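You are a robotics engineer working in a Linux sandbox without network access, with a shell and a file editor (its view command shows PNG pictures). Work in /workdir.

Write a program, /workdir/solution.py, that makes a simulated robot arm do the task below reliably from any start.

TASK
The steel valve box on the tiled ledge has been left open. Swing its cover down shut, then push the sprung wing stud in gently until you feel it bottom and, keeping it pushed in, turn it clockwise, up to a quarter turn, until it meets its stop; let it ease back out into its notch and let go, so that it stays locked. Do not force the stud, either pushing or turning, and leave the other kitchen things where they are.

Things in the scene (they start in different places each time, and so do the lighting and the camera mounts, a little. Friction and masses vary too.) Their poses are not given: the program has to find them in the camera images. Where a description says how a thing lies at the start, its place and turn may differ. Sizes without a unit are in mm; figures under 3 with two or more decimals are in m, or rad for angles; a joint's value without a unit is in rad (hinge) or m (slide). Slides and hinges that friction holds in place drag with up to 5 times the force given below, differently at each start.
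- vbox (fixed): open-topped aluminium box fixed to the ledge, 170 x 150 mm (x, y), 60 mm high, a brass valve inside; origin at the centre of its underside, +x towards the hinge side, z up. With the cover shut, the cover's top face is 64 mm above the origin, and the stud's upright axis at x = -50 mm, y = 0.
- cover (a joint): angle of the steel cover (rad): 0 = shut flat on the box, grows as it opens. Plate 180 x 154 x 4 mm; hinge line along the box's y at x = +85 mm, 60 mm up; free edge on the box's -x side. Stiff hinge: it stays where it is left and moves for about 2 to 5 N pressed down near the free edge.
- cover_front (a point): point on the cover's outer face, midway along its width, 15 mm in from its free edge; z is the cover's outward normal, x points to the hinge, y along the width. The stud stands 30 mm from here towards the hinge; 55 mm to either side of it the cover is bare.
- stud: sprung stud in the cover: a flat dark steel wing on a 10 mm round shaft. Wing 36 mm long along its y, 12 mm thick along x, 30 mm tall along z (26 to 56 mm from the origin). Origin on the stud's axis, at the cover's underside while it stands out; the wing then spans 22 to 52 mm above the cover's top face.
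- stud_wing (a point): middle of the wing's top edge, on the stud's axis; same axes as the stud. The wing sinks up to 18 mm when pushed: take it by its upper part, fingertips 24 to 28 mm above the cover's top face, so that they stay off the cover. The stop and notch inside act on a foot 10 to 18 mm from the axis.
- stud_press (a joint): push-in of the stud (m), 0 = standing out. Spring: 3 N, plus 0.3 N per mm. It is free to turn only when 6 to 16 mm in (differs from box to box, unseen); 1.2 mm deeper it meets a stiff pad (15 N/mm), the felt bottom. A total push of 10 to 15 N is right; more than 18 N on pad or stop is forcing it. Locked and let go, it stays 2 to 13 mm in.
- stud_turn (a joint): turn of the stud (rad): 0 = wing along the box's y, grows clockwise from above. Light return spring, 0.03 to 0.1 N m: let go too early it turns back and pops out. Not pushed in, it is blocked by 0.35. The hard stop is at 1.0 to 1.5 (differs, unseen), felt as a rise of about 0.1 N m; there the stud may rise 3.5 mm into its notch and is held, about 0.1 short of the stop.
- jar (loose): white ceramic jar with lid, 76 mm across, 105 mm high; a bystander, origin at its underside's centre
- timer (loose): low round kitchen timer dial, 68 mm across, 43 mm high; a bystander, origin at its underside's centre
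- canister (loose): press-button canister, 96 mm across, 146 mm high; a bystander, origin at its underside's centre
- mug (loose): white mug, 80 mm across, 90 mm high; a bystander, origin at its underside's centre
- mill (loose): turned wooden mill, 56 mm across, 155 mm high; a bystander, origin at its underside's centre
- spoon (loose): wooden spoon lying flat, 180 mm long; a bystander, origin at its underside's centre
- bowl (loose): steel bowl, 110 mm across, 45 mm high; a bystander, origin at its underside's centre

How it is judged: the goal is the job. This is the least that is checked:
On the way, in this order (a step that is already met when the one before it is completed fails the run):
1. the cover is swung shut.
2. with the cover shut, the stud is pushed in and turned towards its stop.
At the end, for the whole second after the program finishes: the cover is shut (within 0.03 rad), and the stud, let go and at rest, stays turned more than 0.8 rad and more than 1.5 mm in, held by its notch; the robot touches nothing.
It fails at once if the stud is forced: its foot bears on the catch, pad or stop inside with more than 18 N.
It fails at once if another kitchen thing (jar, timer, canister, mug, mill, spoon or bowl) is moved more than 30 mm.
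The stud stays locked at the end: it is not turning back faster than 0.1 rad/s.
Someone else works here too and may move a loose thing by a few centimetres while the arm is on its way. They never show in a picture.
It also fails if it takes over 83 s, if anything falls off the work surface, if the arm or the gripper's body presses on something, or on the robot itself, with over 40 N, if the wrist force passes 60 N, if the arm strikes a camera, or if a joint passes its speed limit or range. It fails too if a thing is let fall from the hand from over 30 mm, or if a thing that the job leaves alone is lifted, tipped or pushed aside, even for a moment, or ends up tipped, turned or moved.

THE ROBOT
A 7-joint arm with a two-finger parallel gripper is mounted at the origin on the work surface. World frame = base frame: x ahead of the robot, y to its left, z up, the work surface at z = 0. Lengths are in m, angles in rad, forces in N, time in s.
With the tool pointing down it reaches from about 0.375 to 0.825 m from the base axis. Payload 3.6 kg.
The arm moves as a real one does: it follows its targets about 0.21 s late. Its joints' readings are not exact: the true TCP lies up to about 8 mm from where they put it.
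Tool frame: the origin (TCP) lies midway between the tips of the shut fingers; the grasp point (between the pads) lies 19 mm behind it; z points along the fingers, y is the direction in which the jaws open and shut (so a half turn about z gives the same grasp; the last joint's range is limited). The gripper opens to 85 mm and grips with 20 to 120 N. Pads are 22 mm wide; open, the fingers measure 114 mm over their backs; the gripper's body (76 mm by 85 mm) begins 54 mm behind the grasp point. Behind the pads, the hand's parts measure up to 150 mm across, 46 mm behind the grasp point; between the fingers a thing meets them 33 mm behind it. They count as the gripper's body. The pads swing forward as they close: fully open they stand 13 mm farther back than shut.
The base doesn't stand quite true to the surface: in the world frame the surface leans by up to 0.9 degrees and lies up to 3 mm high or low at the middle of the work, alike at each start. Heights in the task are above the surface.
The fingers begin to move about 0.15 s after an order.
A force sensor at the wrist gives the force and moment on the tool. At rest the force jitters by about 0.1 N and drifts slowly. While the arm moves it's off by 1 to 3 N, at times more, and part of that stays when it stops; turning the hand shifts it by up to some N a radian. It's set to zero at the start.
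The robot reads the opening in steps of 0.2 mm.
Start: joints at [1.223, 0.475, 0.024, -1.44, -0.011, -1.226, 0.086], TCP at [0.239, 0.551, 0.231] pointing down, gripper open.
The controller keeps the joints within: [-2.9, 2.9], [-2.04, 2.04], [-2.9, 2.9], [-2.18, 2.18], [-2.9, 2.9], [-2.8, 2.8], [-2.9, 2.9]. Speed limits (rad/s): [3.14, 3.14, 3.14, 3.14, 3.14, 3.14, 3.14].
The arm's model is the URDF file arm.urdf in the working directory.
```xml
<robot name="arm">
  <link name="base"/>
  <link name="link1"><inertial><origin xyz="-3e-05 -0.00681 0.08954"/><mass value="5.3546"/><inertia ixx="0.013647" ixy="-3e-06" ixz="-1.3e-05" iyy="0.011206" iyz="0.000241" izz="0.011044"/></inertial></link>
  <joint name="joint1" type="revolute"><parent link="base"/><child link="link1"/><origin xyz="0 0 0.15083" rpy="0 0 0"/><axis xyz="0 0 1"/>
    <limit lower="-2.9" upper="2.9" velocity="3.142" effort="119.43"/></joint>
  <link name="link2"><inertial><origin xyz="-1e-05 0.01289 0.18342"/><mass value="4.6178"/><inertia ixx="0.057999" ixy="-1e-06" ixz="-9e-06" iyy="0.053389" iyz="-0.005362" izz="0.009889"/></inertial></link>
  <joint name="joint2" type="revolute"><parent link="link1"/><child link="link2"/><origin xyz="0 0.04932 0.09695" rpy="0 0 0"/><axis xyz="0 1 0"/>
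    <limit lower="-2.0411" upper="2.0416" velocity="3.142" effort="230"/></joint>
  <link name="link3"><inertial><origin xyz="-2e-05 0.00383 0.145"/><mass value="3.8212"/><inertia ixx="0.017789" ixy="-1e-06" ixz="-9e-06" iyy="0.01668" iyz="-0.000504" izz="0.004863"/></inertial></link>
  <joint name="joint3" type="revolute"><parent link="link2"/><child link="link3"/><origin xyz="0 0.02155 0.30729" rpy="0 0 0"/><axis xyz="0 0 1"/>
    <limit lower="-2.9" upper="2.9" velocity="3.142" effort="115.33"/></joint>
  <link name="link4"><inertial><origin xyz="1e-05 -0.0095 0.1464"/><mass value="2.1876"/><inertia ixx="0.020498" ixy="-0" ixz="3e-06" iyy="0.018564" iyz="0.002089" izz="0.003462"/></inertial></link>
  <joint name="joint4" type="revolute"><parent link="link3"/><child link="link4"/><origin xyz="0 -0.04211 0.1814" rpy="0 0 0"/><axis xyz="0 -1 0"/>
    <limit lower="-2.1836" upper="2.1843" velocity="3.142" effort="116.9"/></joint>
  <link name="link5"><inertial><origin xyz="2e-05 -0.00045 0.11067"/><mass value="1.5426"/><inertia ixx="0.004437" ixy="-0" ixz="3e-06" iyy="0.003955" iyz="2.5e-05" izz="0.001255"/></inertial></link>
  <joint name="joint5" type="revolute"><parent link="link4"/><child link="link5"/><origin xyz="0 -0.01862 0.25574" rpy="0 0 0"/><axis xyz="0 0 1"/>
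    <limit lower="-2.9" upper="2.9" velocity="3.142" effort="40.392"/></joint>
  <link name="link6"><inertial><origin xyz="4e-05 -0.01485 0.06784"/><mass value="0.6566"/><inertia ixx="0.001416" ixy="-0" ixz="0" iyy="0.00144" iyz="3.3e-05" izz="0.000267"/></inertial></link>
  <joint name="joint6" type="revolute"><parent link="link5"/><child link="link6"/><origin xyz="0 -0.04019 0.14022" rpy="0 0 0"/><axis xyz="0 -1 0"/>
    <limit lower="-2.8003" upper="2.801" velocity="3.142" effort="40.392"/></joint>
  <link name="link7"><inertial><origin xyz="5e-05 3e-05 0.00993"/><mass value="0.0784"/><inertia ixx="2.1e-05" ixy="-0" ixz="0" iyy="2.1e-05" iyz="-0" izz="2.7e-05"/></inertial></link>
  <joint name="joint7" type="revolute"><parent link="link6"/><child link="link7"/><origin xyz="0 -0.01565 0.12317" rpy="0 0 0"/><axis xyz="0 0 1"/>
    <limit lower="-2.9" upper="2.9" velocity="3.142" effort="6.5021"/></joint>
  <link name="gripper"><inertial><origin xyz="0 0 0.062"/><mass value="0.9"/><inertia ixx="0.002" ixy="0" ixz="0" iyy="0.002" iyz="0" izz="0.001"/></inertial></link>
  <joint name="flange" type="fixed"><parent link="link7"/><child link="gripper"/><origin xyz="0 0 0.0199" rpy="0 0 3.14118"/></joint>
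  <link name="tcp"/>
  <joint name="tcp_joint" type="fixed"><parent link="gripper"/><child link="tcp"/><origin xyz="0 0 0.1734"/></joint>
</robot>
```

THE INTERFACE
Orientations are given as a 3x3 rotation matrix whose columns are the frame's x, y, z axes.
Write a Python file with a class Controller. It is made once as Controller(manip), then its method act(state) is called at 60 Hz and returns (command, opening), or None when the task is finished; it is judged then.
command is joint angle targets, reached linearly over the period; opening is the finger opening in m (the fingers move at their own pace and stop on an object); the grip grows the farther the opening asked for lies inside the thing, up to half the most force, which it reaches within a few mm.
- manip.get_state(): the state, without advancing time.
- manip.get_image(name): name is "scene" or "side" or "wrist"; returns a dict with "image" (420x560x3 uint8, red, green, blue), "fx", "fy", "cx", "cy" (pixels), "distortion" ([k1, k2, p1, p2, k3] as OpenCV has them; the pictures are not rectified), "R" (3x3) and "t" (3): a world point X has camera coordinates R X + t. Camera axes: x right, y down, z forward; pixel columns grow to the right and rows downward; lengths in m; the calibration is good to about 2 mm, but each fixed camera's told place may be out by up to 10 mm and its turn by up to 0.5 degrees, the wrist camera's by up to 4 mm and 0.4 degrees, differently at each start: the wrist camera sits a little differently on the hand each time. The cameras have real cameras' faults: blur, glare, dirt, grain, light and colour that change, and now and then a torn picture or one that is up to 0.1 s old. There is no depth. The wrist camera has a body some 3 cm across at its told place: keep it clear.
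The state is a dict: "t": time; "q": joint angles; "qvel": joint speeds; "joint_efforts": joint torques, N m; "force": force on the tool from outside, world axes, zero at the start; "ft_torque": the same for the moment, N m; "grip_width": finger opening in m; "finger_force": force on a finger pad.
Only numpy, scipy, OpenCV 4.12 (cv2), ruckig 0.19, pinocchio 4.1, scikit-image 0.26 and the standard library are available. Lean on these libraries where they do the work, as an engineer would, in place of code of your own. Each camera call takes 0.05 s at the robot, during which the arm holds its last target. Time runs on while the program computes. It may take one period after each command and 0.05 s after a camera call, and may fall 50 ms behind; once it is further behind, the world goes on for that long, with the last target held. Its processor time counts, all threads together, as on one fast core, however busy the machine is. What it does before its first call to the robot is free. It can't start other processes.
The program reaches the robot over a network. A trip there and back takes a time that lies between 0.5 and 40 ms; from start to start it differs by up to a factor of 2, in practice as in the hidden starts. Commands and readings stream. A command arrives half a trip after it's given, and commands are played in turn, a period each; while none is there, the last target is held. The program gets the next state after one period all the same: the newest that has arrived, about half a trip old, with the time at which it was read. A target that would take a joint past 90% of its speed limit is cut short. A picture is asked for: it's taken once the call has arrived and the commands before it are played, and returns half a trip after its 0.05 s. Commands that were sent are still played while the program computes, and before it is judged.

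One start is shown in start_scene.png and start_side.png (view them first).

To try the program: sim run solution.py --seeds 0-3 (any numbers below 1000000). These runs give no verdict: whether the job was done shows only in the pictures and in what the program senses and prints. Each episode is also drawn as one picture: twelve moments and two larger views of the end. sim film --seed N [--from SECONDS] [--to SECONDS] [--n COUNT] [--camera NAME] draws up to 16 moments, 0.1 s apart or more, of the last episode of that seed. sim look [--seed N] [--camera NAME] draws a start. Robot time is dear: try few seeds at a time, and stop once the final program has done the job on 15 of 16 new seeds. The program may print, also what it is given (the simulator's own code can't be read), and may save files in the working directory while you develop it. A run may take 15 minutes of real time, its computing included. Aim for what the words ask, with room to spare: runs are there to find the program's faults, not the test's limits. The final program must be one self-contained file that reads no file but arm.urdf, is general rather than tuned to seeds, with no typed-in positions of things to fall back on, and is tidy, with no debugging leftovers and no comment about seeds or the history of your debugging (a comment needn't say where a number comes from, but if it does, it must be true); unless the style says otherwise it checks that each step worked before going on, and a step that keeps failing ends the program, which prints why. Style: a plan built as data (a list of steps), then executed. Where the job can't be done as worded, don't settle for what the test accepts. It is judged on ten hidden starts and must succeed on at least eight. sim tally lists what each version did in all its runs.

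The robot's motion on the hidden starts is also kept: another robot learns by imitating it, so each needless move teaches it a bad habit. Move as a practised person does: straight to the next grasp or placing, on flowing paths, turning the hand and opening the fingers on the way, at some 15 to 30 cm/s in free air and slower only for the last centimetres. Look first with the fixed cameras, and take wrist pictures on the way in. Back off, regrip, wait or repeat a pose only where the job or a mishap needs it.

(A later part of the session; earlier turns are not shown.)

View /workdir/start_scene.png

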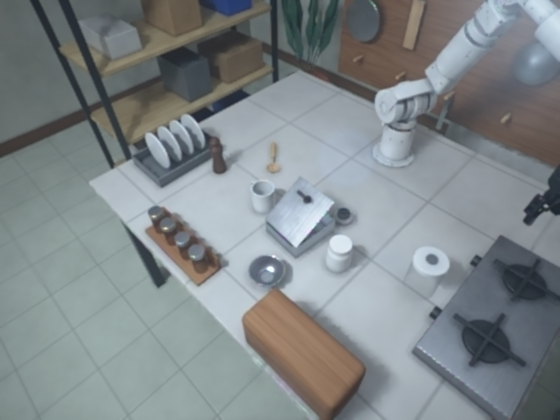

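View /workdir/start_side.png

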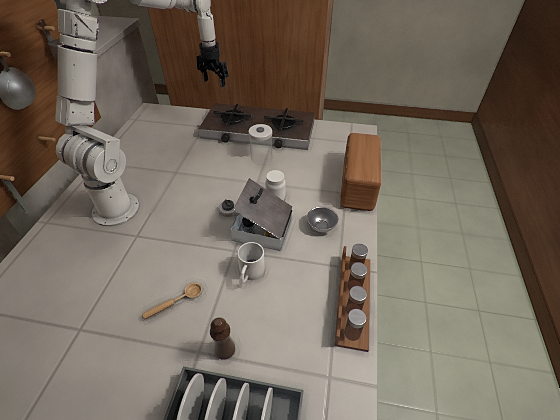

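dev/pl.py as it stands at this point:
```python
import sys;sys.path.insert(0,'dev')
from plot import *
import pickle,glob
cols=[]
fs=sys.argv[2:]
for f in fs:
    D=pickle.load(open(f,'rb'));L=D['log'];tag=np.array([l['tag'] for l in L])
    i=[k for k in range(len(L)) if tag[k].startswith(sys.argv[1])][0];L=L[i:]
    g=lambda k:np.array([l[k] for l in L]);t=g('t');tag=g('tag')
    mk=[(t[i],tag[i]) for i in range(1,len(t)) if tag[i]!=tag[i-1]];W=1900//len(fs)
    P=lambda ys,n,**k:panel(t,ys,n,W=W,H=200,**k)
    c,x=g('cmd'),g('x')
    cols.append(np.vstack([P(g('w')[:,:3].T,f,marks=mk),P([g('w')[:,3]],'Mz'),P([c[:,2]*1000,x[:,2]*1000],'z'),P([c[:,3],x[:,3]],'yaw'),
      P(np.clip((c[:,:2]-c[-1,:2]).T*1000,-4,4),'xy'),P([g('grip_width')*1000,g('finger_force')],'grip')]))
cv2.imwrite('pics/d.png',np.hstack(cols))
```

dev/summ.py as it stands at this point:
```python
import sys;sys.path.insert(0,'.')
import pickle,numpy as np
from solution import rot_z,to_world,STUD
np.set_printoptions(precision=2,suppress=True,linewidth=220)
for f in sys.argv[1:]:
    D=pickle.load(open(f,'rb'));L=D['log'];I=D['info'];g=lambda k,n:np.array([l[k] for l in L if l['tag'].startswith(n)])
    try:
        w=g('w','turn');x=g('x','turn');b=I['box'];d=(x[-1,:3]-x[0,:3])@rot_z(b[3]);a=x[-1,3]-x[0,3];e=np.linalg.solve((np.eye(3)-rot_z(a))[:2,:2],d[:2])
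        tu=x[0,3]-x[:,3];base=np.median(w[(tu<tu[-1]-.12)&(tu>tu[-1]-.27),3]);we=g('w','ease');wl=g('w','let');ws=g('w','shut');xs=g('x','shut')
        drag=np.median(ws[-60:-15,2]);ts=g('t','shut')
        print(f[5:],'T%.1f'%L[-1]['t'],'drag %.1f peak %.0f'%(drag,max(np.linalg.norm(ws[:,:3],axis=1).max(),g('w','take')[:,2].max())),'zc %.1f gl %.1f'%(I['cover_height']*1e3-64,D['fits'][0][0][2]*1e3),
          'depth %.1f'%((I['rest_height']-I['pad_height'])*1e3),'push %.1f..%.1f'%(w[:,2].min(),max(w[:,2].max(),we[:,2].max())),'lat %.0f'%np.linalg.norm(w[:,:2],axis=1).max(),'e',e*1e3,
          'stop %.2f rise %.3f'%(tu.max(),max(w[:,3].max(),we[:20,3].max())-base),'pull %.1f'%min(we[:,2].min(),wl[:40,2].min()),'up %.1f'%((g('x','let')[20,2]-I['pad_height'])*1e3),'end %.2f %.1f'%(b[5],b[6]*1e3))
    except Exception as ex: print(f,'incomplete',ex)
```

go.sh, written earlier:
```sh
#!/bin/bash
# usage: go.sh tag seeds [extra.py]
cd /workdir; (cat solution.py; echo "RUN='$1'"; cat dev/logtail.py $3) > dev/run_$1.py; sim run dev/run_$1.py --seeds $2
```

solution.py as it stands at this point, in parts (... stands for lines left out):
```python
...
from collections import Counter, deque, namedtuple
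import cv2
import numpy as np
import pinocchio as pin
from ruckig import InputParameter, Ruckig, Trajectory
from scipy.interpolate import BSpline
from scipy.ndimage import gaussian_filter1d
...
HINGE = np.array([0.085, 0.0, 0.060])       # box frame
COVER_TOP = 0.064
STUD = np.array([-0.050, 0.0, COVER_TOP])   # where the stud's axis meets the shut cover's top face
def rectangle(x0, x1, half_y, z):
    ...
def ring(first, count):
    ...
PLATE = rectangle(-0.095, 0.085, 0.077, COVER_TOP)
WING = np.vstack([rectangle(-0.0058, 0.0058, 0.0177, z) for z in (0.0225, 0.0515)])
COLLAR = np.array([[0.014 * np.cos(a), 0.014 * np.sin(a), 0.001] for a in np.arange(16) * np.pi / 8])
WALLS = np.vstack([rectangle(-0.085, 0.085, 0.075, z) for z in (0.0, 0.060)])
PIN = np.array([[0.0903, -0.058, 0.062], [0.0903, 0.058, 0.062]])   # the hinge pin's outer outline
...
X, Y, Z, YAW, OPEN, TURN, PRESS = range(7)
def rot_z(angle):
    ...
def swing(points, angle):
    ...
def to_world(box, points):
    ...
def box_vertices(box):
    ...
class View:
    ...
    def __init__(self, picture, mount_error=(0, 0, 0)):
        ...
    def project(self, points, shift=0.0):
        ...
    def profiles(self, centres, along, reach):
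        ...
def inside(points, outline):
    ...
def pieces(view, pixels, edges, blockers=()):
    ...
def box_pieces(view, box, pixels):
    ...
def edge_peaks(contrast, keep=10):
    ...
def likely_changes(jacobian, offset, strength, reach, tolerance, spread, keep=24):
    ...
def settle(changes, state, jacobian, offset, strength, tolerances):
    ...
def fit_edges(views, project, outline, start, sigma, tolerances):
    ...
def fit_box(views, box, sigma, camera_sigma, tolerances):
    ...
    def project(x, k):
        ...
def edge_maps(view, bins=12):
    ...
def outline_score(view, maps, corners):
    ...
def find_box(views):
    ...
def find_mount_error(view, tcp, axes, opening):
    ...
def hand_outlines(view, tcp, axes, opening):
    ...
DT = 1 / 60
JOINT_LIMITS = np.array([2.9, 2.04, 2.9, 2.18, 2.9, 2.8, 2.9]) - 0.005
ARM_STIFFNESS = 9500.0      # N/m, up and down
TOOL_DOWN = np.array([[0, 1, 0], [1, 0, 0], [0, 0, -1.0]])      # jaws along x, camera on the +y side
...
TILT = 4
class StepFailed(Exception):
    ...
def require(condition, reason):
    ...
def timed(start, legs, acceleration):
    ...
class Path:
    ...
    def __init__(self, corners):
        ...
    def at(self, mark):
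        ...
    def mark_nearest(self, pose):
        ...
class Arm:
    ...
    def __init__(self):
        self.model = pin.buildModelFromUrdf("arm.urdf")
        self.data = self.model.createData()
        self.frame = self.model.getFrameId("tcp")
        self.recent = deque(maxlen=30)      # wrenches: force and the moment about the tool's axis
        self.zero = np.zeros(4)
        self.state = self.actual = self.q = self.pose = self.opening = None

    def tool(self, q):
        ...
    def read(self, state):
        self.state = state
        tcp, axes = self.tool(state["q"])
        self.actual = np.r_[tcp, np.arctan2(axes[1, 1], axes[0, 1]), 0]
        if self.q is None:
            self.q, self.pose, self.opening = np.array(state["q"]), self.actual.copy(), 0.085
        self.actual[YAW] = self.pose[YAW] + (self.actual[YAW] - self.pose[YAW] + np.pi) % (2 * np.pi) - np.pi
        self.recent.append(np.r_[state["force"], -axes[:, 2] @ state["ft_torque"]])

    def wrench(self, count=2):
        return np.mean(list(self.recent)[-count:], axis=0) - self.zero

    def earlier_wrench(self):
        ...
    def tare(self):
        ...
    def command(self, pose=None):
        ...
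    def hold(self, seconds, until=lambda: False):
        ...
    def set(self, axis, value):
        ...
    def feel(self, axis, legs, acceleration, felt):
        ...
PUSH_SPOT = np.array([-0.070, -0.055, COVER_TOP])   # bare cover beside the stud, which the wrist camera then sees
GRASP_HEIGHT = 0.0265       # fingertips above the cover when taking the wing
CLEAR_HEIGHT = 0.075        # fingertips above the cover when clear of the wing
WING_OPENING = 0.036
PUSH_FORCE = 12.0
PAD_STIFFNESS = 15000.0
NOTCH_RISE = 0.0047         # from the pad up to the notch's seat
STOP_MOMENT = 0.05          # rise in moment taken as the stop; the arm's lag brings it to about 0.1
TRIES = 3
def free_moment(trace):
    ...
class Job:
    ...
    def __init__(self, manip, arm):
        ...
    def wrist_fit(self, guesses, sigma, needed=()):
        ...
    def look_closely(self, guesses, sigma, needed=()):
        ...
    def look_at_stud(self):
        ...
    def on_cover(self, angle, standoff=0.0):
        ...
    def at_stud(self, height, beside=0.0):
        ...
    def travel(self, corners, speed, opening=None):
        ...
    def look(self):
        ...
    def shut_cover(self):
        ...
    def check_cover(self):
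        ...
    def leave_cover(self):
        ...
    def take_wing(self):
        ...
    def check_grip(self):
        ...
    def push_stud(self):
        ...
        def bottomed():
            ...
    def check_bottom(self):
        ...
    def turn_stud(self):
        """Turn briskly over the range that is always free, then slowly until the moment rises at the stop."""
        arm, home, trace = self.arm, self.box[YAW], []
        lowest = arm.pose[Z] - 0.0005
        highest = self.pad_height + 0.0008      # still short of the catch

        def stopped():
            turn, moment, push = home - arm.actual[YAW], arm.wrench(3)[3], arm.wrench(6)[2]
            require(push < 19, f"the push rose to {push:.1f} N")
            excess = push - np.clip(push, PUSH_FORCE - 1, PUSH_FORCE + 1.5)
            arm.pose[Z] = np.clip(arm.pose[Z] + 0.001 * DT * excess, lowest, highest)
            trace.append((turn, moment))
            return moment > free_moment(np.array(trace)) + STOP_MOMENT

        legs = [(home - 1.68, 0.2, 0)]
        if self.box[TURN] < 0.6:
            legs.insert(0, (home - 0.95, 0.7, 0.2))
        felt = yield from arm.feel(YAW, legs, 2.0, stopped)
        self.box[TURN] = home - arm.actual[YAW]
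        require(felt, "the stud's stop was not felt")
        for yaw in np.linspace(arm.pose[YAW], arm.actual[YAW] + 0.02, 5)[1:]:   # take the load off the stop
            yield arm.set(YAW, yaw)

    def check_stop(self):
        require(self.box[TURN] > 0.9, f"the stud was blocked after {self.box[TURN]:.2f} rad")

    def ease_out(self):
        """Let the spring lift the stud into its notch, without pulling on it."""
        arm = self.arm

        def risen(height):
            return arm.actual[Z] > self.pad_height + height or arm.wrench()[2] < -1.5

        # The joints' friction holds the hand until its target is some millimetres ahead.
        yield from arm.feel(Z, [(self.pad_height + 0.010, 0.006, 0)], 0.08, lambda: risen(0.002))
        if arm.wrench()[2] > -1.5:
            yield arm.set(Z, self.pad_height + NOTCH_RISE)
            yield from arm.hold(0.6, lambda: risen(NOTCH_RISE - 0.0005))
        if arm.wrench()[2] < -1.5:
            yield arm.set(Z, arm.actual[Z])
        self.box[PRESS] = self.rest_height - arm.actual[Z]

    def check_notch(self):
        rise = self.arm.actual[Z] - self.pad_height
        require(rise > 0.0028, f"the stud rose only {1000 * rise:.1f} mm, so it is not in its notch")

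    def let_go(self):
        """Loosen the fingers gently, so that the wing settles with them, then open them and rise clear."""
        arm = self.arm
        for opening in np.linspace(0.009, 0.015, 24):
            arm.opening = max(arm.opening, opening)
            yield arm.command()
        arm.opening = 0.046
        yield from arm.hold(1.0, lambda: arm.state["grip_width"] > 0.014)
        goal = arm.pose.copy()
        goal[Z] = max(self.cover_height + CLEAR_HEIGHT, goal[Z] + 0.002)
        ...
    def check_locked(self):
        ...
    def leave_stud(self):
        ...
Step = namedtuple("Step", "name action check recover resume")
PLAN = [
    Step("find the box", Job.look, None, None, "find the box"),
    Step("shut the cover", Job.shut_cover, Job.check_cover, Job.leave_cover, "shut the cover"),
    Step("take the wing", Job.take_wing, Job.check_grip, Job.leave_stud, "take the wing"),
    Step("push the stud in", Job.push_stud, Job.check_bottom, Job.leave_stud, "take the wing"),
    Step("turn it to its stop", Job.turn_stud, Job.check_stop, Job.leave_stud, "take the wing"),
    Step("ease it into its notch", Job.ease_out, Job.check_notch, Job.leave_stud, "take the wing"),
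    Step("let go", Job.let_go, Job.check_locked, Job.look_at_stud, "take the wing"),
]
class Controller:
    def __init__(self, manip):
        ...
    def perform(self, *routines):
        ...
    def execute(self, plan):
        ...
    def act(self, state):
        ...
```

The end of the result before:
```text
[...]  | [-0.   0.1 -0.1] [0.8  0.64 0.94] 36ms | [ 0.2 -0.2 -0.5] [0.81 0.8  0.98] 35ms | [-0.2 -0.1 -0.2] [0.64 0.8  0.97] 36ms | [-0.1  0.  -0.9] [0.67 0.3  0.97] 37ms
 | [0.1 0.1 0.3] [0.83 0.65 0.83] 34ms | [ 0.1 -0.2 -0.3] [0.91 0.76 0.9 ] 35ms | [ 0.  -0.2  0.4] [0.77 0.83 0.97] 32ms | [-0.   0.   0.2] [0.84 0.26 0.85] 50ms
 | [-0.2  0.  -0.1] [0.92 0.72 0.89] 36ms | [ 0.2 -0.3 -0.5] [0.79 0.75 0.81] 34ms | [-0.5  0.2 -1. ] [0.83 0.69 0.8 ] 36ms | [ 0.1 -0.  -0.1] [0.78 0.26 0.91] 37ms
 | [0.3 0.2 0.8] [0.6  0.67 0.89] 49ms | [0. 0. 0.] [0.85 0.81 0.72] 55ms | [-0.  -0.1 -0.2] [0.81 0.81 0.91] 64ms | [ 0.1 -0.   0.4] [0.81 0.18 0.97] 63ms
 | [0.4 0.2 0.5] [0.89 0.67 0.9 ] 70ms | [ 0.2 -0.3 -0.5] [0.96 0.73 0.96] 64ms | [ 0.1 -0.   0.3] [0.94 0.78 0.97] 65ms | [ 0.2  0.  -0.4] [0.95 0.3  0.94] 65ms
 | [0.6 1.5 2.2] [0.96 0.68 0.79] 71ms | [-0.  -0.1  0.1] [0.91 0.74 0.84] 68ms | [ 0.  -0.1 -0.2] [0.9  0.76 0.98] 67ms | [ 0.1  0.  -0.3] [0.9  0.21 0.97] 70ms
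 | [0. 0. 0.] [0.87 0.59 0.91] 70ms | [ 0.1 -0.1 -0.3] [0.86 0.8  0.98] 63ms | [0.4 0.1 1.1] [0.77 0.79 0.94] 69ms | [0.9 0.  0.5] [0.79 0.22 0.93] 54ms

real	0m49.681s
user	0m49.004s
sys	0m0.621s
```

```bash
cd /workdir; cat > dev/inject.py <<'E'

_n={'seat':0,'grip':0,'stop':0}
_ew=Arm.earlier_wrench
def ew(s):
    w=_ew(s)
    if not _n['seat'] and s.actual[2]<0.088: _n['seat']=1;w=w-30
    return w
Arm.earlier_wrench=ew
_cg=Job.check_grip
def cg(s):
    _n['grip']+=1;require(_n['grip']>1,'INJECTED');_cg(s)
PLAN[2]=PLAN[2]._replace(check=cg)
_fm=free_moment
def free_moment(tr):
    if not _n['stop'] and tr[-1,0]>0.9: _n['stop']=1;return -1
    return _fm(tr)
E
dev/go.sh d 10-11 dev/inject.py; python3 dev/pl.py shut data/d_*
```

View /workdir/pics/d.png

```text
seed 10: ran (34.9 s, 0.68 s of it while the program computed)
  peaks (forces smoothed over 0.04 s; joint_speed as a share of its limit): {'wrist_N': 34.52, 'joint_speed': 0.21}
  printed:
    Step 'shut the cover' failed: the cover stopped above the rim.
    Step 'take the wing' failed: INJECTED.
    Step 'ease it into its notch' failed: the stud rose only 2.3 mm, so it is not in its notch.
    Step 'ease it into its notch' failed: the stud rose only 2.6 mm, so it is not in its notch.
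    Giving up at 'ease it into its notch': the stud rose only 2.6 mm, so it is not in its notch.
    data/d_195522.pkl
      fit [ 0.624  -0.0644 -0.0036 -0.4704  0.5164  0.      0.    ] [0.89 0.7  0.93 0.  ] 0.127
      fit [ 0.6247 -0.0629  0.     -0.4691  0.0816  0.      0.    ] [0.85 0.74 0.92 0.  ] 0.084
      fit [ 0.6241 -0.0629  0.001  -0.4635  0.0944  0.      0.    ] [0.88 0.85 0.96 0.  ] 0.072
      fit [ 0.6241 -0.0629  0.001  -0.4637  0.0976  0.      0.    ] [0.87 0.82 0.97 0.  ] 0.068
      fit [ 0.6234 -0.0617 -0.0033 -0.4723  0.179   0.      0.    ] [0.78 0.52 0.85 0.  ] 0.064
      fit [ 0.6227 -0.0599 -0.0002 -0.4665  0.2596  0.      0.    ] [0.64 0.47 0.66 0.  ] 0.068
      fit [ 0.6217 -0.0529  0.0073 -0.4857  0.4179  0.      0.    ] [0.53 0.26 0.23 0.  ] 0.068
      fit [ 0.6207 -0.0726  0.0005 -0.4377  0.7992  0.      0.    ] [0.37 0.26 0.1  0.  ] 0.064
      fit [ 0.618  -0.0721 -0.0013 -0.4422  0.8228  0.      0.    ] [0.36 0.28 0.13 0.  ] 0.068
      fit [ 0.6146 -0.0725 -0.0002 -0.5037  0.8438  0.      0.    ] [0.29 0.22 0.11 0.  ] 0.068
      fit [ 0.6298 -0.0535  0.     -0.4649  1.1703  0.      0.    ] [0.56 0.11 0.9  0.  ] 0.06
      fit [ 0.6225 -0.0635 -0.0047 -0.4677  0.1051  0.      0.    ] [0.78 0.82 0.8  0.  ] 0.076
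      fit [ 0.6244 -0.0628 -0.0008 -0.4602  0.0093  0.      0.    ] [0.82 0.81 0.94 0.  ] 0.055
      fit [ 0.6245 -0.0619  0.0002 -0.4651  0.0098  0.0086  0.    ] [0.96 0.81 0.95 0.  ] 0.098
      fit [ 0.6245 -0.0619  0.0002 -0.4651  0.0098  0.0086  0.    ] [0.96 0.81 0.95 0.  ] 0.076
      fit [ 0.6247 -0.0621 -0.0003 -0.46    0.0094  0.8662  0.0064] [0.85 0.85 0.98 0.  ] 0.04
      fit [ 0.6246 -0.0619  0.0001 -0.46    0.0057  0.104  -0.0013] [0.85 0.42 0.99 0.  ] 0.04
      fit [ 0.6246 -0.062  -0.0003 -0.4583  0.0074  0.9239  0.006 ] [0.82 0.83 0.98 0.  ] 0.068
      fit [ 0.6246 -0.062  -0.0002 -0.458   0.0063 -0.0438 -0.0013] [0.83 0.37 0.98 0.  ] 0.076
seed 11: ran (38.94 s, 0.53 s of it while the program computed)
  peaks (forces smoothed over 0.04 s; joint_speed as a share of its limit): {'wrist_N': 39.57, 'joint_speed': 0.47}
  printed:
    Step 'shut the cover' failed: the cover stopped above the rim.
    Step 'take the wing' failed: INJECTED.
    Step 'ease it into its notch' failed: the stud rose only 1.8 mm, so it is not in its notch.
    Done: the cover is shut and the stud is locked at 1.12 rad.
    data/d_195549.pkl
      fit [ 0.5132 -0.0859 -0.0046 -0.3113  0.7644  0.      0.    ] [0.83 0.73 0.74 0.  ] 0.115
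      fit [ 0.5141 -0.0849  0.0019 -0.3137  0.0769  0.      0.    ] [0.82 0.87 0.96 0.  ] 0.058
      fit [ 0.514  -0.0848  0.0019 -0.3153  0.0815  0.      0.    ] [0.82 0.86 0.96 0.  ] 0.06
      fit [ 0.5139 -0.0848  0.0019 -0.315   0.0853  0.      0.    ] [0.81 0.86 0.97 0.  ] 0.064
      fit [ 0.5124 -0.0843 -0.0042 -0.3126  0.1573  0.      0.    ] [0.76 0.46 0.8  0.  ] 0.052
      fit [ 0.5104 -0.0855 -0.0007 -0.2985  0.2598  0.      0.    ] [0.66 0.39 0.35 0.  ] 0.058
      fit [ 0.5078 -0.087   0.0039 -0.2763  0.3961  0.      0.    ] [0.5  0.26 0.59 0.  ] 0.056
      fit [ 0.5125 -0.0939 -0.     -0.3083  0.8155  0.      0.    ] [0.35 0.3  0.08 0.  ] 0.044
      fit [ 0.5097 -0.0879 -0.0007 -0.2958  0.8492  0.      0.    ] [0.34 0.31 0.04 0.  ] 0.036
      fit [ 0.5089 -0.0878  0.0005 -0.2984  0.8554  0.      0.    ] [0.3  0.32 0.03 0.  ] 0.036
      fit [ 0.5145 -0.0863  0.0003 -0.3238  1.1899  0.      0.    ] [0.56 0.   0.92 0.  ] 0.032
      fit [ 0.5129 -0.084   0.0008 -0.3131  0.0823  0.      0.    ] [0.74 0.8  0.96 0.  ] 0.048
      fit [ 0.5121 -0.0835  0.0006 -0.314  -0.0007  0.      0.    ] [0.89 0.83 0.81 0.  ] 0.055
      fit [ 0.5125 -0.0839  0.0021 -0.318  -0.0076  0.009   0.0004] [0.88 0.89 0.85 0.72] 0.143
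      fit [ 0.5125 -0.0839  0.0021 -0.318  -0.0076  0.009   0.0004] [0.88 0.89 0.85 0.72] 0.068
      fit [ 0.5119 -0.0832  0.0017 -0.3119 -0.0006  0.6903  0.0142] [0.87 0.4  0.9  0.  ] 0.066
      fit [ 0.5119 -0.0832  0.0018 -0.3121 -0.0023  0.0619  0.0004] [0.86 0.55 0.98 0.  ] 0.068
      fit [ 0.5115 -0.0829  0.001  -0.3114 -0.0009  1.1244  0.0122] [0.87 0.73 0.93 0.  ] 0.042
      fit [ 0.5116 -0.0829  0.001  -0.3118 -0.0018 -0.0325 -0.001 ] [0.87 0.3  0.96 0.  ] 0.048
seed 10 drawn, picture: /workdir/pics/film_41_10.png
seed 11 drawn, picture: /workdir/pics/film_41_11.png
2 run
```

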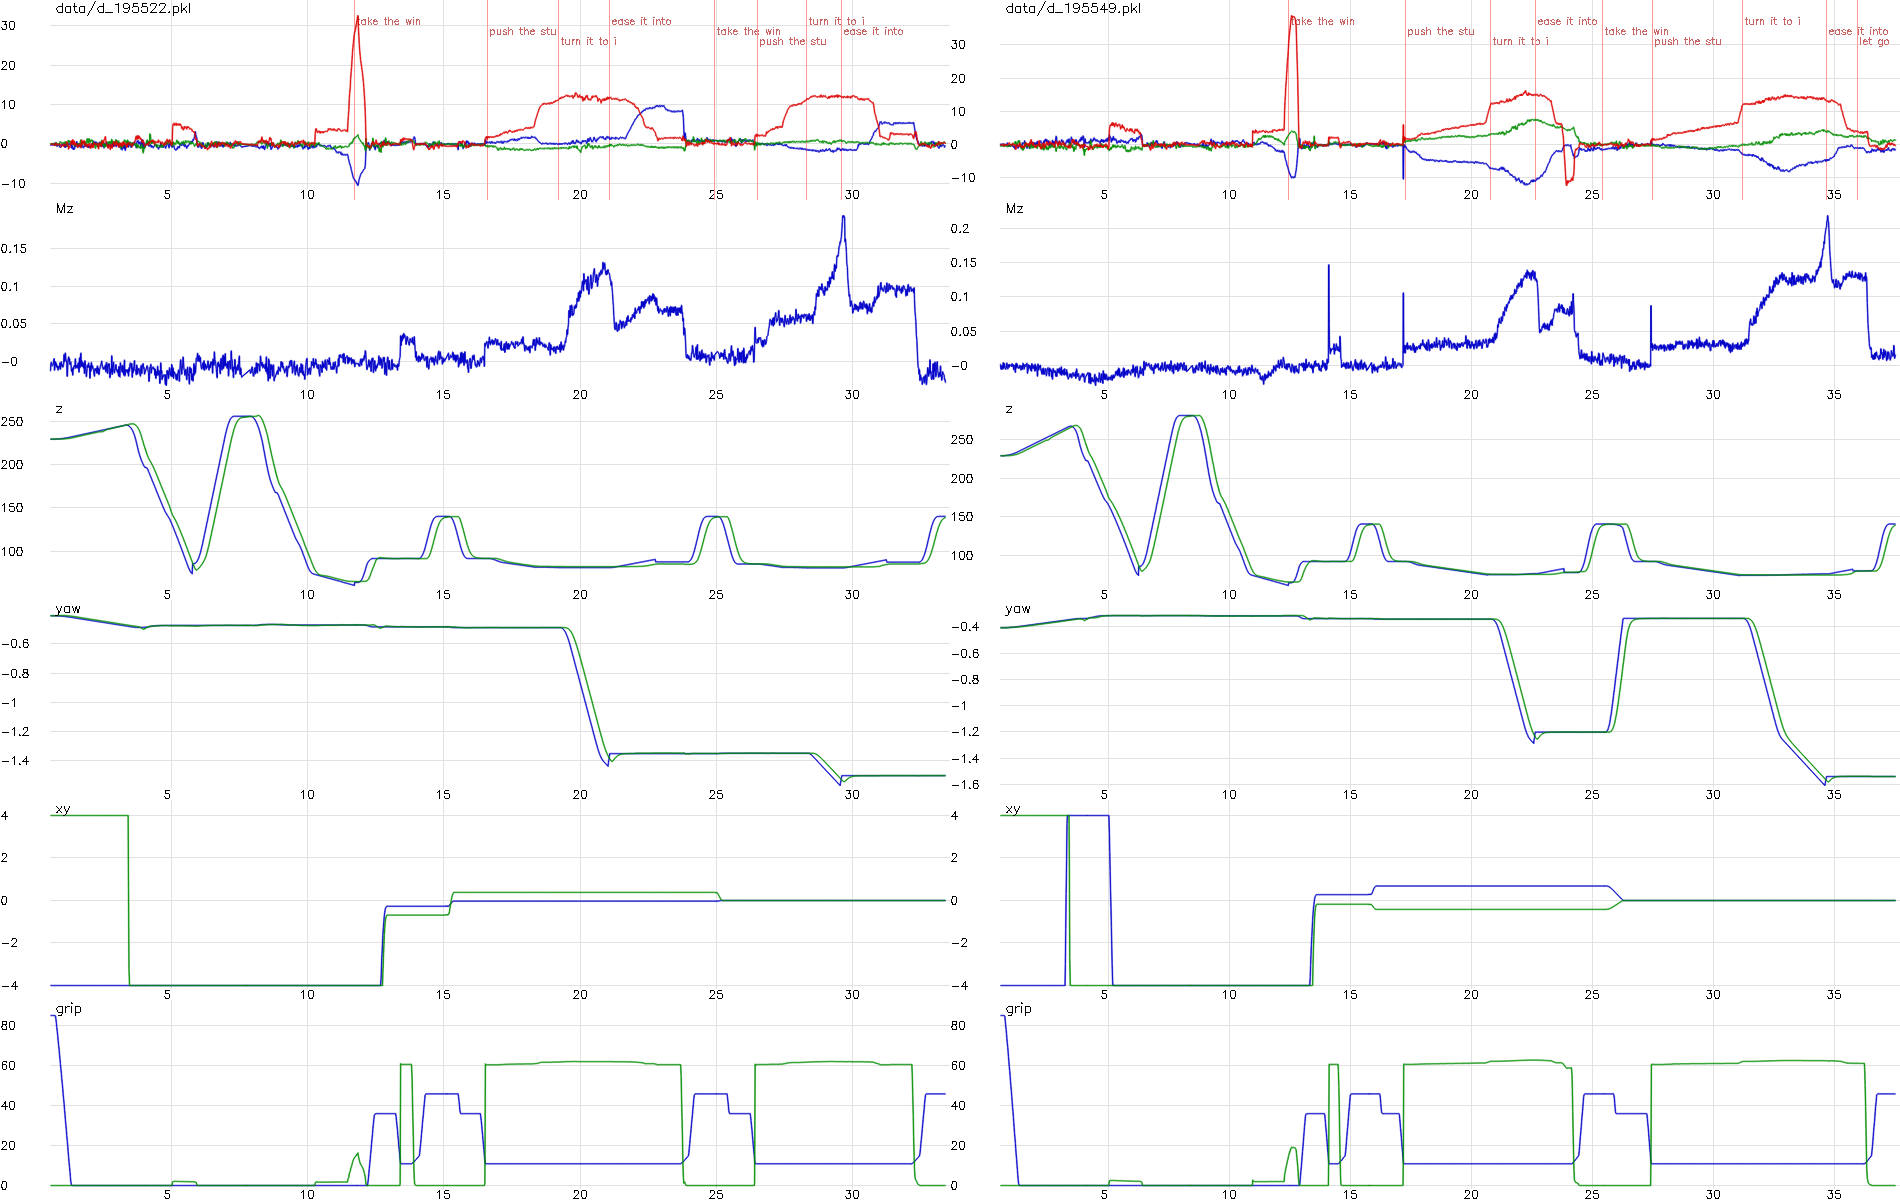

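```bash
cd /workdir; python3 - <<'E'
import pickle,glob,numpy as np
np.set_printoptions(precision=2,suppress=True,linewidth=200)
for f,t0,t1,k in (('data/d_195522.pkl',29.6,32.3,6),('data/d_195549.pkl',23.5,24.3,2),('data/c_188827.pkl',15.3,16.6,5)):
    D=pickle.load(open(f,'rb'));I=D['info'];print(f)
    for l in [l for l in D['log'] if t0<l['t']<t1][::k]:
        print('%.2f cmd %.2f act %.2f'%(l['t'],(l['cmd'][2]-I['pad_height'])*1e3,(l['x'][2]-I['pad_height'])*1e3),l['w'],((l['qc']-l['q'])*1e3)[[1,3,5]],l['joint_efforts'][[1,3,5]])
E
```

```text
data/d_195522.pkl
29.61 cmd -1.84 act -0.72 [-1.13  0.87 12.13  0.19] [ 1.4  -0.95  2.05] [-22.58   4.65   1.24]
29.71 cmd -1.67 act -0.71 [-1.44  0.67 11.98  0.16] [ 1.18 -0.82  1.69] [-22.59   4.67   1.33]
29.81 cmd -1.12 act -0.72 [-1.43  0.62 12.24  0.11] [ 0.44 -0.38  0.52] [-22.8    4.72   1.24]
29.91 cmd -0.52 act -0.72 [-1.46  0.62 11.76  0.07] [-0.34  0.09 -0.74] [-24.25   5.09   0.98]
30.01 cmd 0.08 act -0.72 [-1.52  0.68 12.36  0.07] [-1.12  0.58 -1.99] [-26.47   5.64   0.49]
30.11 cmd 0.68 act -0.71 [-1.5   0.7  12.17  0.07] [-1.91  1.05 -3.26] [-29.02   6.43  -0.18]
30.21 cmd 1.28 act -0.69 [-0.33  0.52 11.57  0.07] [-2.69  1.47 -4.3 ] [-31.5    7.16  -0.68]
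30.31 cmd 1.88 act -0.69 [ 0.16  0.42 11.64  0.07] [-3.48  1.94 -5.5 ] [-34.13   7.87  -0.7 ]
30.41 cmd 2.48 act -0.70 [ 0.03  0.37 11.24  0.08] [-4.26  2.43 -6.75] [-36.68   8.73  -0.7 ]
30.51 cmd 3.08 act -0.69 [ 0.16  0.46 11.54  0.08] [-5.03  2.91 -8.03] [-39.21   9.65  -0.74]
30.61 cmd 3.68 act -0.69 [ 0.49  0.31 11.06  0.08] [-5.82  3.38 -9.18] [-41.75  10.36  -0.95]
30.71 cmd 4.28 act -0.67 [ 1.92  0.38 10.54  0.07] [ -6.6    3.79 -10.13] [-44.36  11.18  -1.41]
30.81 cmd 4.88 act -0.55 [ 3.34 -0.02  7.78  0.08] [ -7.19   4.26 -11.11] [-45.11  11.54  -1.87]
30.91 cmd 5.48 act -0.30 [4.06 0.05 5.26 0.09] [ -7.73   4.38 -11.55] [-46.82  11.83  -2.13]
31.01 cmd 6.08 act 0.24 [ 5.61 -0.04  1.89  0.1 ] [ -7.94   4.15 -11.04] [-49.27  11.98  -2.75]
31.11 cmd 6.68 act 1.21 [ 5.44 -0.03  1.65  0.09] [ -7.42   3.95 -10.47] [-48.52  12.21  -2.52]
31.21 cmd 7.28 act 1.83 [5.49 0.07 1.47 0.09] [ -7.36   3.99 -10.5 ] [-48.58  12.32  -2.59]
31.31 cmd 4.70 act 2.42 [5.42 0.08 1.09 0.1 ] [-3.28  1.38 -3.8 ] [-48.8   12.3   -2.54]
31.41 cmd 4.70 act 2.61 [5.02 0.31 2.66 0.1 ] [-3.02  1.23 -3.44] [-45.9   11.66  -2.26]
31.51 cmd 4.70 act 2.63 [5.43 0.03 2.44 0.1 ] [-3.01  1.2  -3.33] [-48.77  12.03  -2.47]
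31.61 cmd 4.70 act 2.62 [5.39 0.2  2.49 0.1 ] [-3.02  1.2  -3.34] [-48.07  11.71  -2.1 ]
31.71 cmd 4.70 act 2.63 [5.49 0.07 2.6  0.1 ] [-3.01  1.2  -3.34] [-47.86  11.54  -1.94]
31.81 cmd 4.70 act 2.63 [5.36 0.13 2.63 0.09] [-3.01  1.2  -3.33] [-47.92  11.45  -1.97]
31.91 cmd 4.70 act 2.63 [5.35 0.2  2.53 0.1 ] [-3.01  1.21 -3.33] [-47.83  11.45  -1.88]
32.01 cmd 4.70 act 2.62 [5.39 0.15 2.59 0.1 ] [-3.02  1.21 -3.33] [-47.8   11.43  -1.85]
32.11 cmd 4.70 act 2.62 [5.41 0.24 2.61 0.1 ] [-3.02  1.21 -3.34] [-47.83  11.5   -1.85]
32.21 cmd 4.70 act 2.60 [ 5.54 -0.    1.62  0.1 ] [-3.04  1.23 -3.35] [-47.73  11.49  -1.88]
data/d_195549.pkl
23.52 cmd 6.00 act 1.09 [-1.89  5.48  6.61  0.08] [-7.68  4.8  -7.65] [-38.03  13.44  -0.24]
23.55 cmd 6.20 act 1.27 [-1.77  5.29  6.36  0.09] [-7.74  4.79 -7.68] [-38.    13.36  -0.21]
23.58 cmd 6.40 act 1.45 [-1.96  5.35  6.21  0.09] [-7.76  4.81 -7.69] [-38.09  13.41  -0.23]
23.62 cmd 6.60 act 1.64 [-1.85  5.32  6.39  0.08] [-7.78  4.8  -7.71] [-38.06  13.41  -0.23]
23.65 cmd 6.80 act 1.84 [-1.98  5.66  6.37  0.08] [-7.8   4.81 -7.71] [-38.02  13.47  -0.25]
23.68 cmd 7.00 act 2.03 [-1.99  5.33  6.33  0.09] [-7.82  4.81 -7.73] [-38.05  13.49  -0.23]
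23.72 cmd 7.20 act 2.21 [-1.59  5.44  5.06  0.09] [-7.83  4.84 -7.78] [-38.19  13.56  -0.25]
23.75 cmd 7.40 act 2.31 [-0.78  5.2   2.98  0.09] [-7.98  4.96 -8.05] [-39.72  13.86  -0.54]
23.78 cmd 7.60 act 2.45 [-0.14  4.97 -0.62  0.08] [-8.11  4.94 -8.06] [-41.49  14.3   -0.82]
23.82 cmd 2.54 act 2.61 [-0.18  4.89 -4.57  0.08] [0.56 0.5  4.89] [-43.35  15.41  -0.73]
23.85 cmd 2.54 act 2.75 [-0.08  4.71 -8.5   0.08] [0.89 0.53 4.91] [-45.33  16.55  -0.73]
23.88 cmd 2.54 act 2.89 [ -0.14   4.48 -12.13   0.08] [1.23 0.61 4.87] [-46.14  17.38  -0.74]
23.92 cmd 2.54 act 2.91 [ -0.12   4.33 -10.86   0.08] [1.26 0.57 4.96] [-42.51  16.92  -0.46]
23.95 cmd 2.54 act 2.92 [  0.03   4.66 -11.41   0.08] [1.28 0.59 4.94] [-39.59  16.64   0.26]
23.98 cmd 2.54 act 2.91 [ -0.15   4.55 -10.81   0.08] [1.26 0.58 4.95] [-37.89  16.47   0.77]
24.02 cmd 2.54 act 2.91 [ -0.14   4.55 -10.82   0.07] [1.26 0.58 4.93] [-36.81  16.42   0.73]
24.05 cmd 2.54 act 2.91 [ -0.08   4.5  -10.9    0.08] [1.26 0.58 4.93] [-36.27  16.34   0.7 ]
24.08 cmd 2.54 act 2.92 [ -0.83   4.71 -10.38   0.08] [1.28 0.59 4.87] [-35.67  16.32   0.93]
24.12 cmd 2.54 act 2.89 [ -1.59   4.86 -10.25   0.08] [1.28 0.69 4.55] [-35.19  16.39   1.3 ]
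24.15 cmd 2.54 act 2.86 [ -2.4    4.93 -10.64   0.08] [1.25 0.75 4.23] [-34.77  16.57   1.54]
24.18 cmd 2.54 act 2.88 [-3.    5.38 -9.28  0.09] [1.29 0.75 3.8 ] [-34.37  16.56   1.69]
24.22 cmd 2.54 act 2.95 [-3.87  4.48 -4.5   0.05] [1.37 0.63 3.19] [-33.83  16.72   1.67]
24.25 cmd 2.54 act 3.07 [-3.58  3.43 -1.73  0.05] [1.53 0.51 2.68] [-33.33  16.75   1.65]
24.28 cmd 2.54 act 3.04 [-3.5   2.71 -1.23  0.04] [1.45 0.48 2.09] [-32.71  16.97   1.59]
data/c_188827.pkl
15.32 cmd 3.10 act -0.61 [ 2.23  0.   10.76  0.2 ] [-5.39  2.84 -7.66] [-37.9   11.24  -0.52]
15.40 cmd 3.60 act -0.60 [ 2.92  0.21 10.47  0.2 ] [-6.1   3.23 -8.61] [-40.28  11.89  -0.75]
15.48 cmd 4.10 act -0.59 [ 2.73  0.19 10.49  0.2 ] [-6.8   3.63 -9.75] [-42.63  12.52  -0.77]
15.57 cmd 4.60 act -0.37 [2.74 0.23 7.99 0.21] [ -7.23   3.81 -10.32] [-42.65  12.67  -0.75]
15.65 cmd 5.10 act -0.20 [ 2.79 -0.03  6.33  0.21] [ -7.62   4.21 -11.27] [-43.78  13.18  -0.75]
15.73 cmd 5.60 act 0.00 [2.89 0.19 4.98 0.21] [ -7.98   4.57 -12.12] [-44.67  13.71  -0.72]
15.82 cmd 6.10 act 0.74 [3.78 0.16 4.1  0.21] [ -7.75   4.17 -11.19] [-45.23  13.5   -0.97]
15.90 cmd 4.70 act 2.27 [3.7  0.11 3.26 0.22] [-3.67  1.66 -4.49] [-44.78  13.52  -0.97]
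15.98 cmd 4.70 act 3.68 [ 3.42 -0.    3.22  0.22] [-1.58  0.67 -1.63] [-44.17  13.67  -0.77]
16.07 cmd 4.70 act 4.17 [ 3.07 -0.06  3.08  0.21] [-0.77  0.5  -0.9 ] [-44.77  13.99  -0.75]
16.15 cmd 4.70 act 4.26 [ 2.85 -0.06  3.07  0.21] [-0.59  0.5  -0.84] [-45.14  14.14  -0.79]
16.23 cmd 4.70 act 4.35 [ 3.03 -0.23  3.27  0.2 ] [-0.43  0.51 -0.74] [-45.02  14.39  -0.8 ]
16.32 cmd 4.70 act 4.43 [ 3.12 -0.15  3.05  0.21] [-0.28  0.51 -0.65] [-45.07  14.65  -0.86]
16.40 cmd 4.70 act 4.54 [ 2.77 -0.3   3.34  0.21] [-0.17  0.33 -0.3 ] [-45.14  14.27  -0.76]
16.48 cmd 4.70 act 4.68 [ 3.38 -1.39  2.74  0.2 ] [-0.07  0.08 -0.28] [-45.14  14.02  -0.79]
16.57 cmd 4.70 act 4.63 [ 2.6  -1.58  0.44  0.12] [-0.15  0.16 -0.21] [-45.29  14.2   -0.78]
```

```bash
cd /workdir; python3 - <<'E'
s=open('solution.py').read()
a=s.index('    def ease_out');b=s.index('    def check_notch')
s=s[:a]+'''    def ease_out(self):
        """Let the spring lift the stud into its notch, without pulling on it.

        The joints' friction holds the hand until its target is some millimetres ahead, so the target runs on
        until the hand is about to arrive, and is then put at the seat.
        """
        arm, seat = self.arm, self.pad_height + NOTCH_RISE

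        def pulling():
            return arm.wrench()[2] < -1.0

        for _ in range(3):
            yield from arm.feel(Z, [(seat + 0.008, 0.006, 0)], 0.08,
                                lambda: pulling() or arm.actual[Z] + 0.14 * arm.climb > seat - 0.0004)
            if not pulling():
                yield arm.set(Z, seat)
                yield from arm.hold(0.25, lambda: pulling() or arm.actual[Z] > seat - 0.0007)
            if pulling():
                yield arm.set(Z, arm.actual[Z] - 0.001)
                break
            if arm.actual[Z] > seat - 0.0015:
                break
        self.box[PRESS] = self.rest_height - arm.actual[Z]

'''+s[b:]
s=s.replace('''        self.state = self.actual = self.q = self.pose = self.opening = None
''','''        self.heights = deque(maxlen=4)      # (time, TCP height)
        self.climb = 0.0                    # the TCP's upward speed
        self.state = self.actual = self.q = self.pose = self.opening = None
''').replace('''        self.recent.append(np.r_[state["force"], -axes[:, 2] @ state["ft_torque"]])
''','''        self.recent.append(np.r_[state["force"], -axes[:, 2] @ state["ft_torque"]])
        self.heights.append((state["t"], tcp[Z]))
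        interval, rise = np.subtract(self.heights[-1], self.heights[0])
        self.climb = rise / max(interval, DT)
''')
s=s.replace('''            yield arm.set(YAW, yaw)
''','''            yield arm.set(YAW, yaw)
        require(arm.wrench(4)[3] > free_moment(np.array(trace)) + 0.6 * STOP_MOMENT,
                "the rise in moment did not last, so it was not the stop")
''')
open('solution.py','w').write(s)
i=open('dev/inject.py').read()
open('dev/inject2.py','w').write('''
_n={'stop':0}
_fm=free_moment
def free_moment(tr):
    if not _n['stop'] and tr[-1,0]>0.92: _n['stop']=1;return -1
    return _fm(tr)
''')
E
dev/go.sh e 10-10 | grep -v fit; dev/go.sh f 11-11 dev/inject2.py | grep -v fit; dev/go.sh e 12-14 | grep -v "^ *fit"; python3 dev/summ.py data/e_* data/f_*; python3 dev/pl.py turn $(ls data/e_*|head -3)
```

View /workdir/pics/d.png

```text
seed 10: ran (18.81 s, 0.39 s of it while the program computed)
  peaks (forces smoothed over 0.04 s; joint_speed as a share of its limit): {'wrist_N': 16.15, 'joint_speed': 0.21}
  printed:
    Done: the cover is shut and the stud is locked at 0.93 rad.
    data/e_196669.pkl
seed 10 drawn, picture: /workdir/pics/film_42_10.png
1 run
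seed 11: ran (29.92 s, 0.34 s of it while the program computed)
  peaks (forces smoothed over 0.04 s; joint_speed as a share of its limit): {'wrist_N': 20.28, 'joint_speed': 0.47}
  printed:
    Step 'turn it to its stop' failed: the rise in moment did not last, so it was not the stop.
    Done: the cover is shut and the stud is locked at 1.13 rad.
    data/f_197513.pkl
seed 11 drawn, picture: /workdir/pics/film_43_11.png
1 run
seed 12: ran (21.34 s, 0.53 s of it while the program computed)
  peaks (forces smoothed over 0.04 s; joint_speed as a share of its limit): {'wrist_N': 16.05, 'joint_speed': 0.23}
  printed:
    Done: the cover is shut and the stud is locked at 1.28 rad.
    data/e_198145.pkl
seed 13: ran (19.28 s, 0.38 s of it while the program computed)
  peaks (forces smoothed over 0.04 s; joint_speed as a share of its limit): {'wrist_N': 20.59, 'joint_speed': 0.24}
  printed:
    Done: the cover is shut and the stud is locked at 1.05 rad.
    data/e_198101.pkl
seed 14: ran (22.75 s, 0.22 s of it while the program computed)
  peaks (forces smoothed over 0.04 s; joint_speed as a share of its limit): {'wrist_N': 19.14, 'joint_speed': 0.25}
  printed:
    Done: the cover is shut and the stud is locked at 1.35 rad.
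    data/e_198203.pkl
seed 12 drawn, picture: /workdir/pics/film_46_12.png
seed 13 drawn, picture: /workdir/pics/film_46_13.png
seed 14 drawn, picture: /workdir/pics/film_46_14.png
3 run
e_196669.pkl T17.3 drag 3.3 peak 16 zc 1.8 gl -3.6 depth 8.9 push 11.4..12.8 lat 6 e [-0.   -0.05] stop 1.04 rise 0.104 pull -0.6 up 4.0 end 0.93 4.9
e_198101.pkl T17.8 drag 2.0 peak 21 zc 4.7 gl -0.2 depth 16.4 push 11.9..13.9 lat 7 e [0.02 0.57] stop 1.10 rise 0.075 pull -0.4 up 4.5 end 1.05 11.7
e_198145.pkl T19.9 drag 4.1 peak 17 zc 1.9 gl -1.2 depth 15.3 push 10.8..12.6 lat 5 e [-0.02  0.18] stop 1.40 rise 0.092 pull 0.1 up 4.4 end 1.28 11.2
e_198203.pkl T21.4 drag 3.7 peak 19 zc 2.8 gl 1.0 depth 17.3 push 10.4..11.9 lat 9 e [-0.02  0.07] stop 1.46 rise 0.093 pull -0.4 up 4.6 end 1.35 13.3
f_197513.pkl T28.4 drag 3.9 peak 21 zc 2.5 gl -4.6 depth 16.8 push -0.8..15.5 lat 13 e [-0.38  1.17] stop 1.23 rise 0.095 pull -0.3 up 4.3 end 1.13 12.0
```

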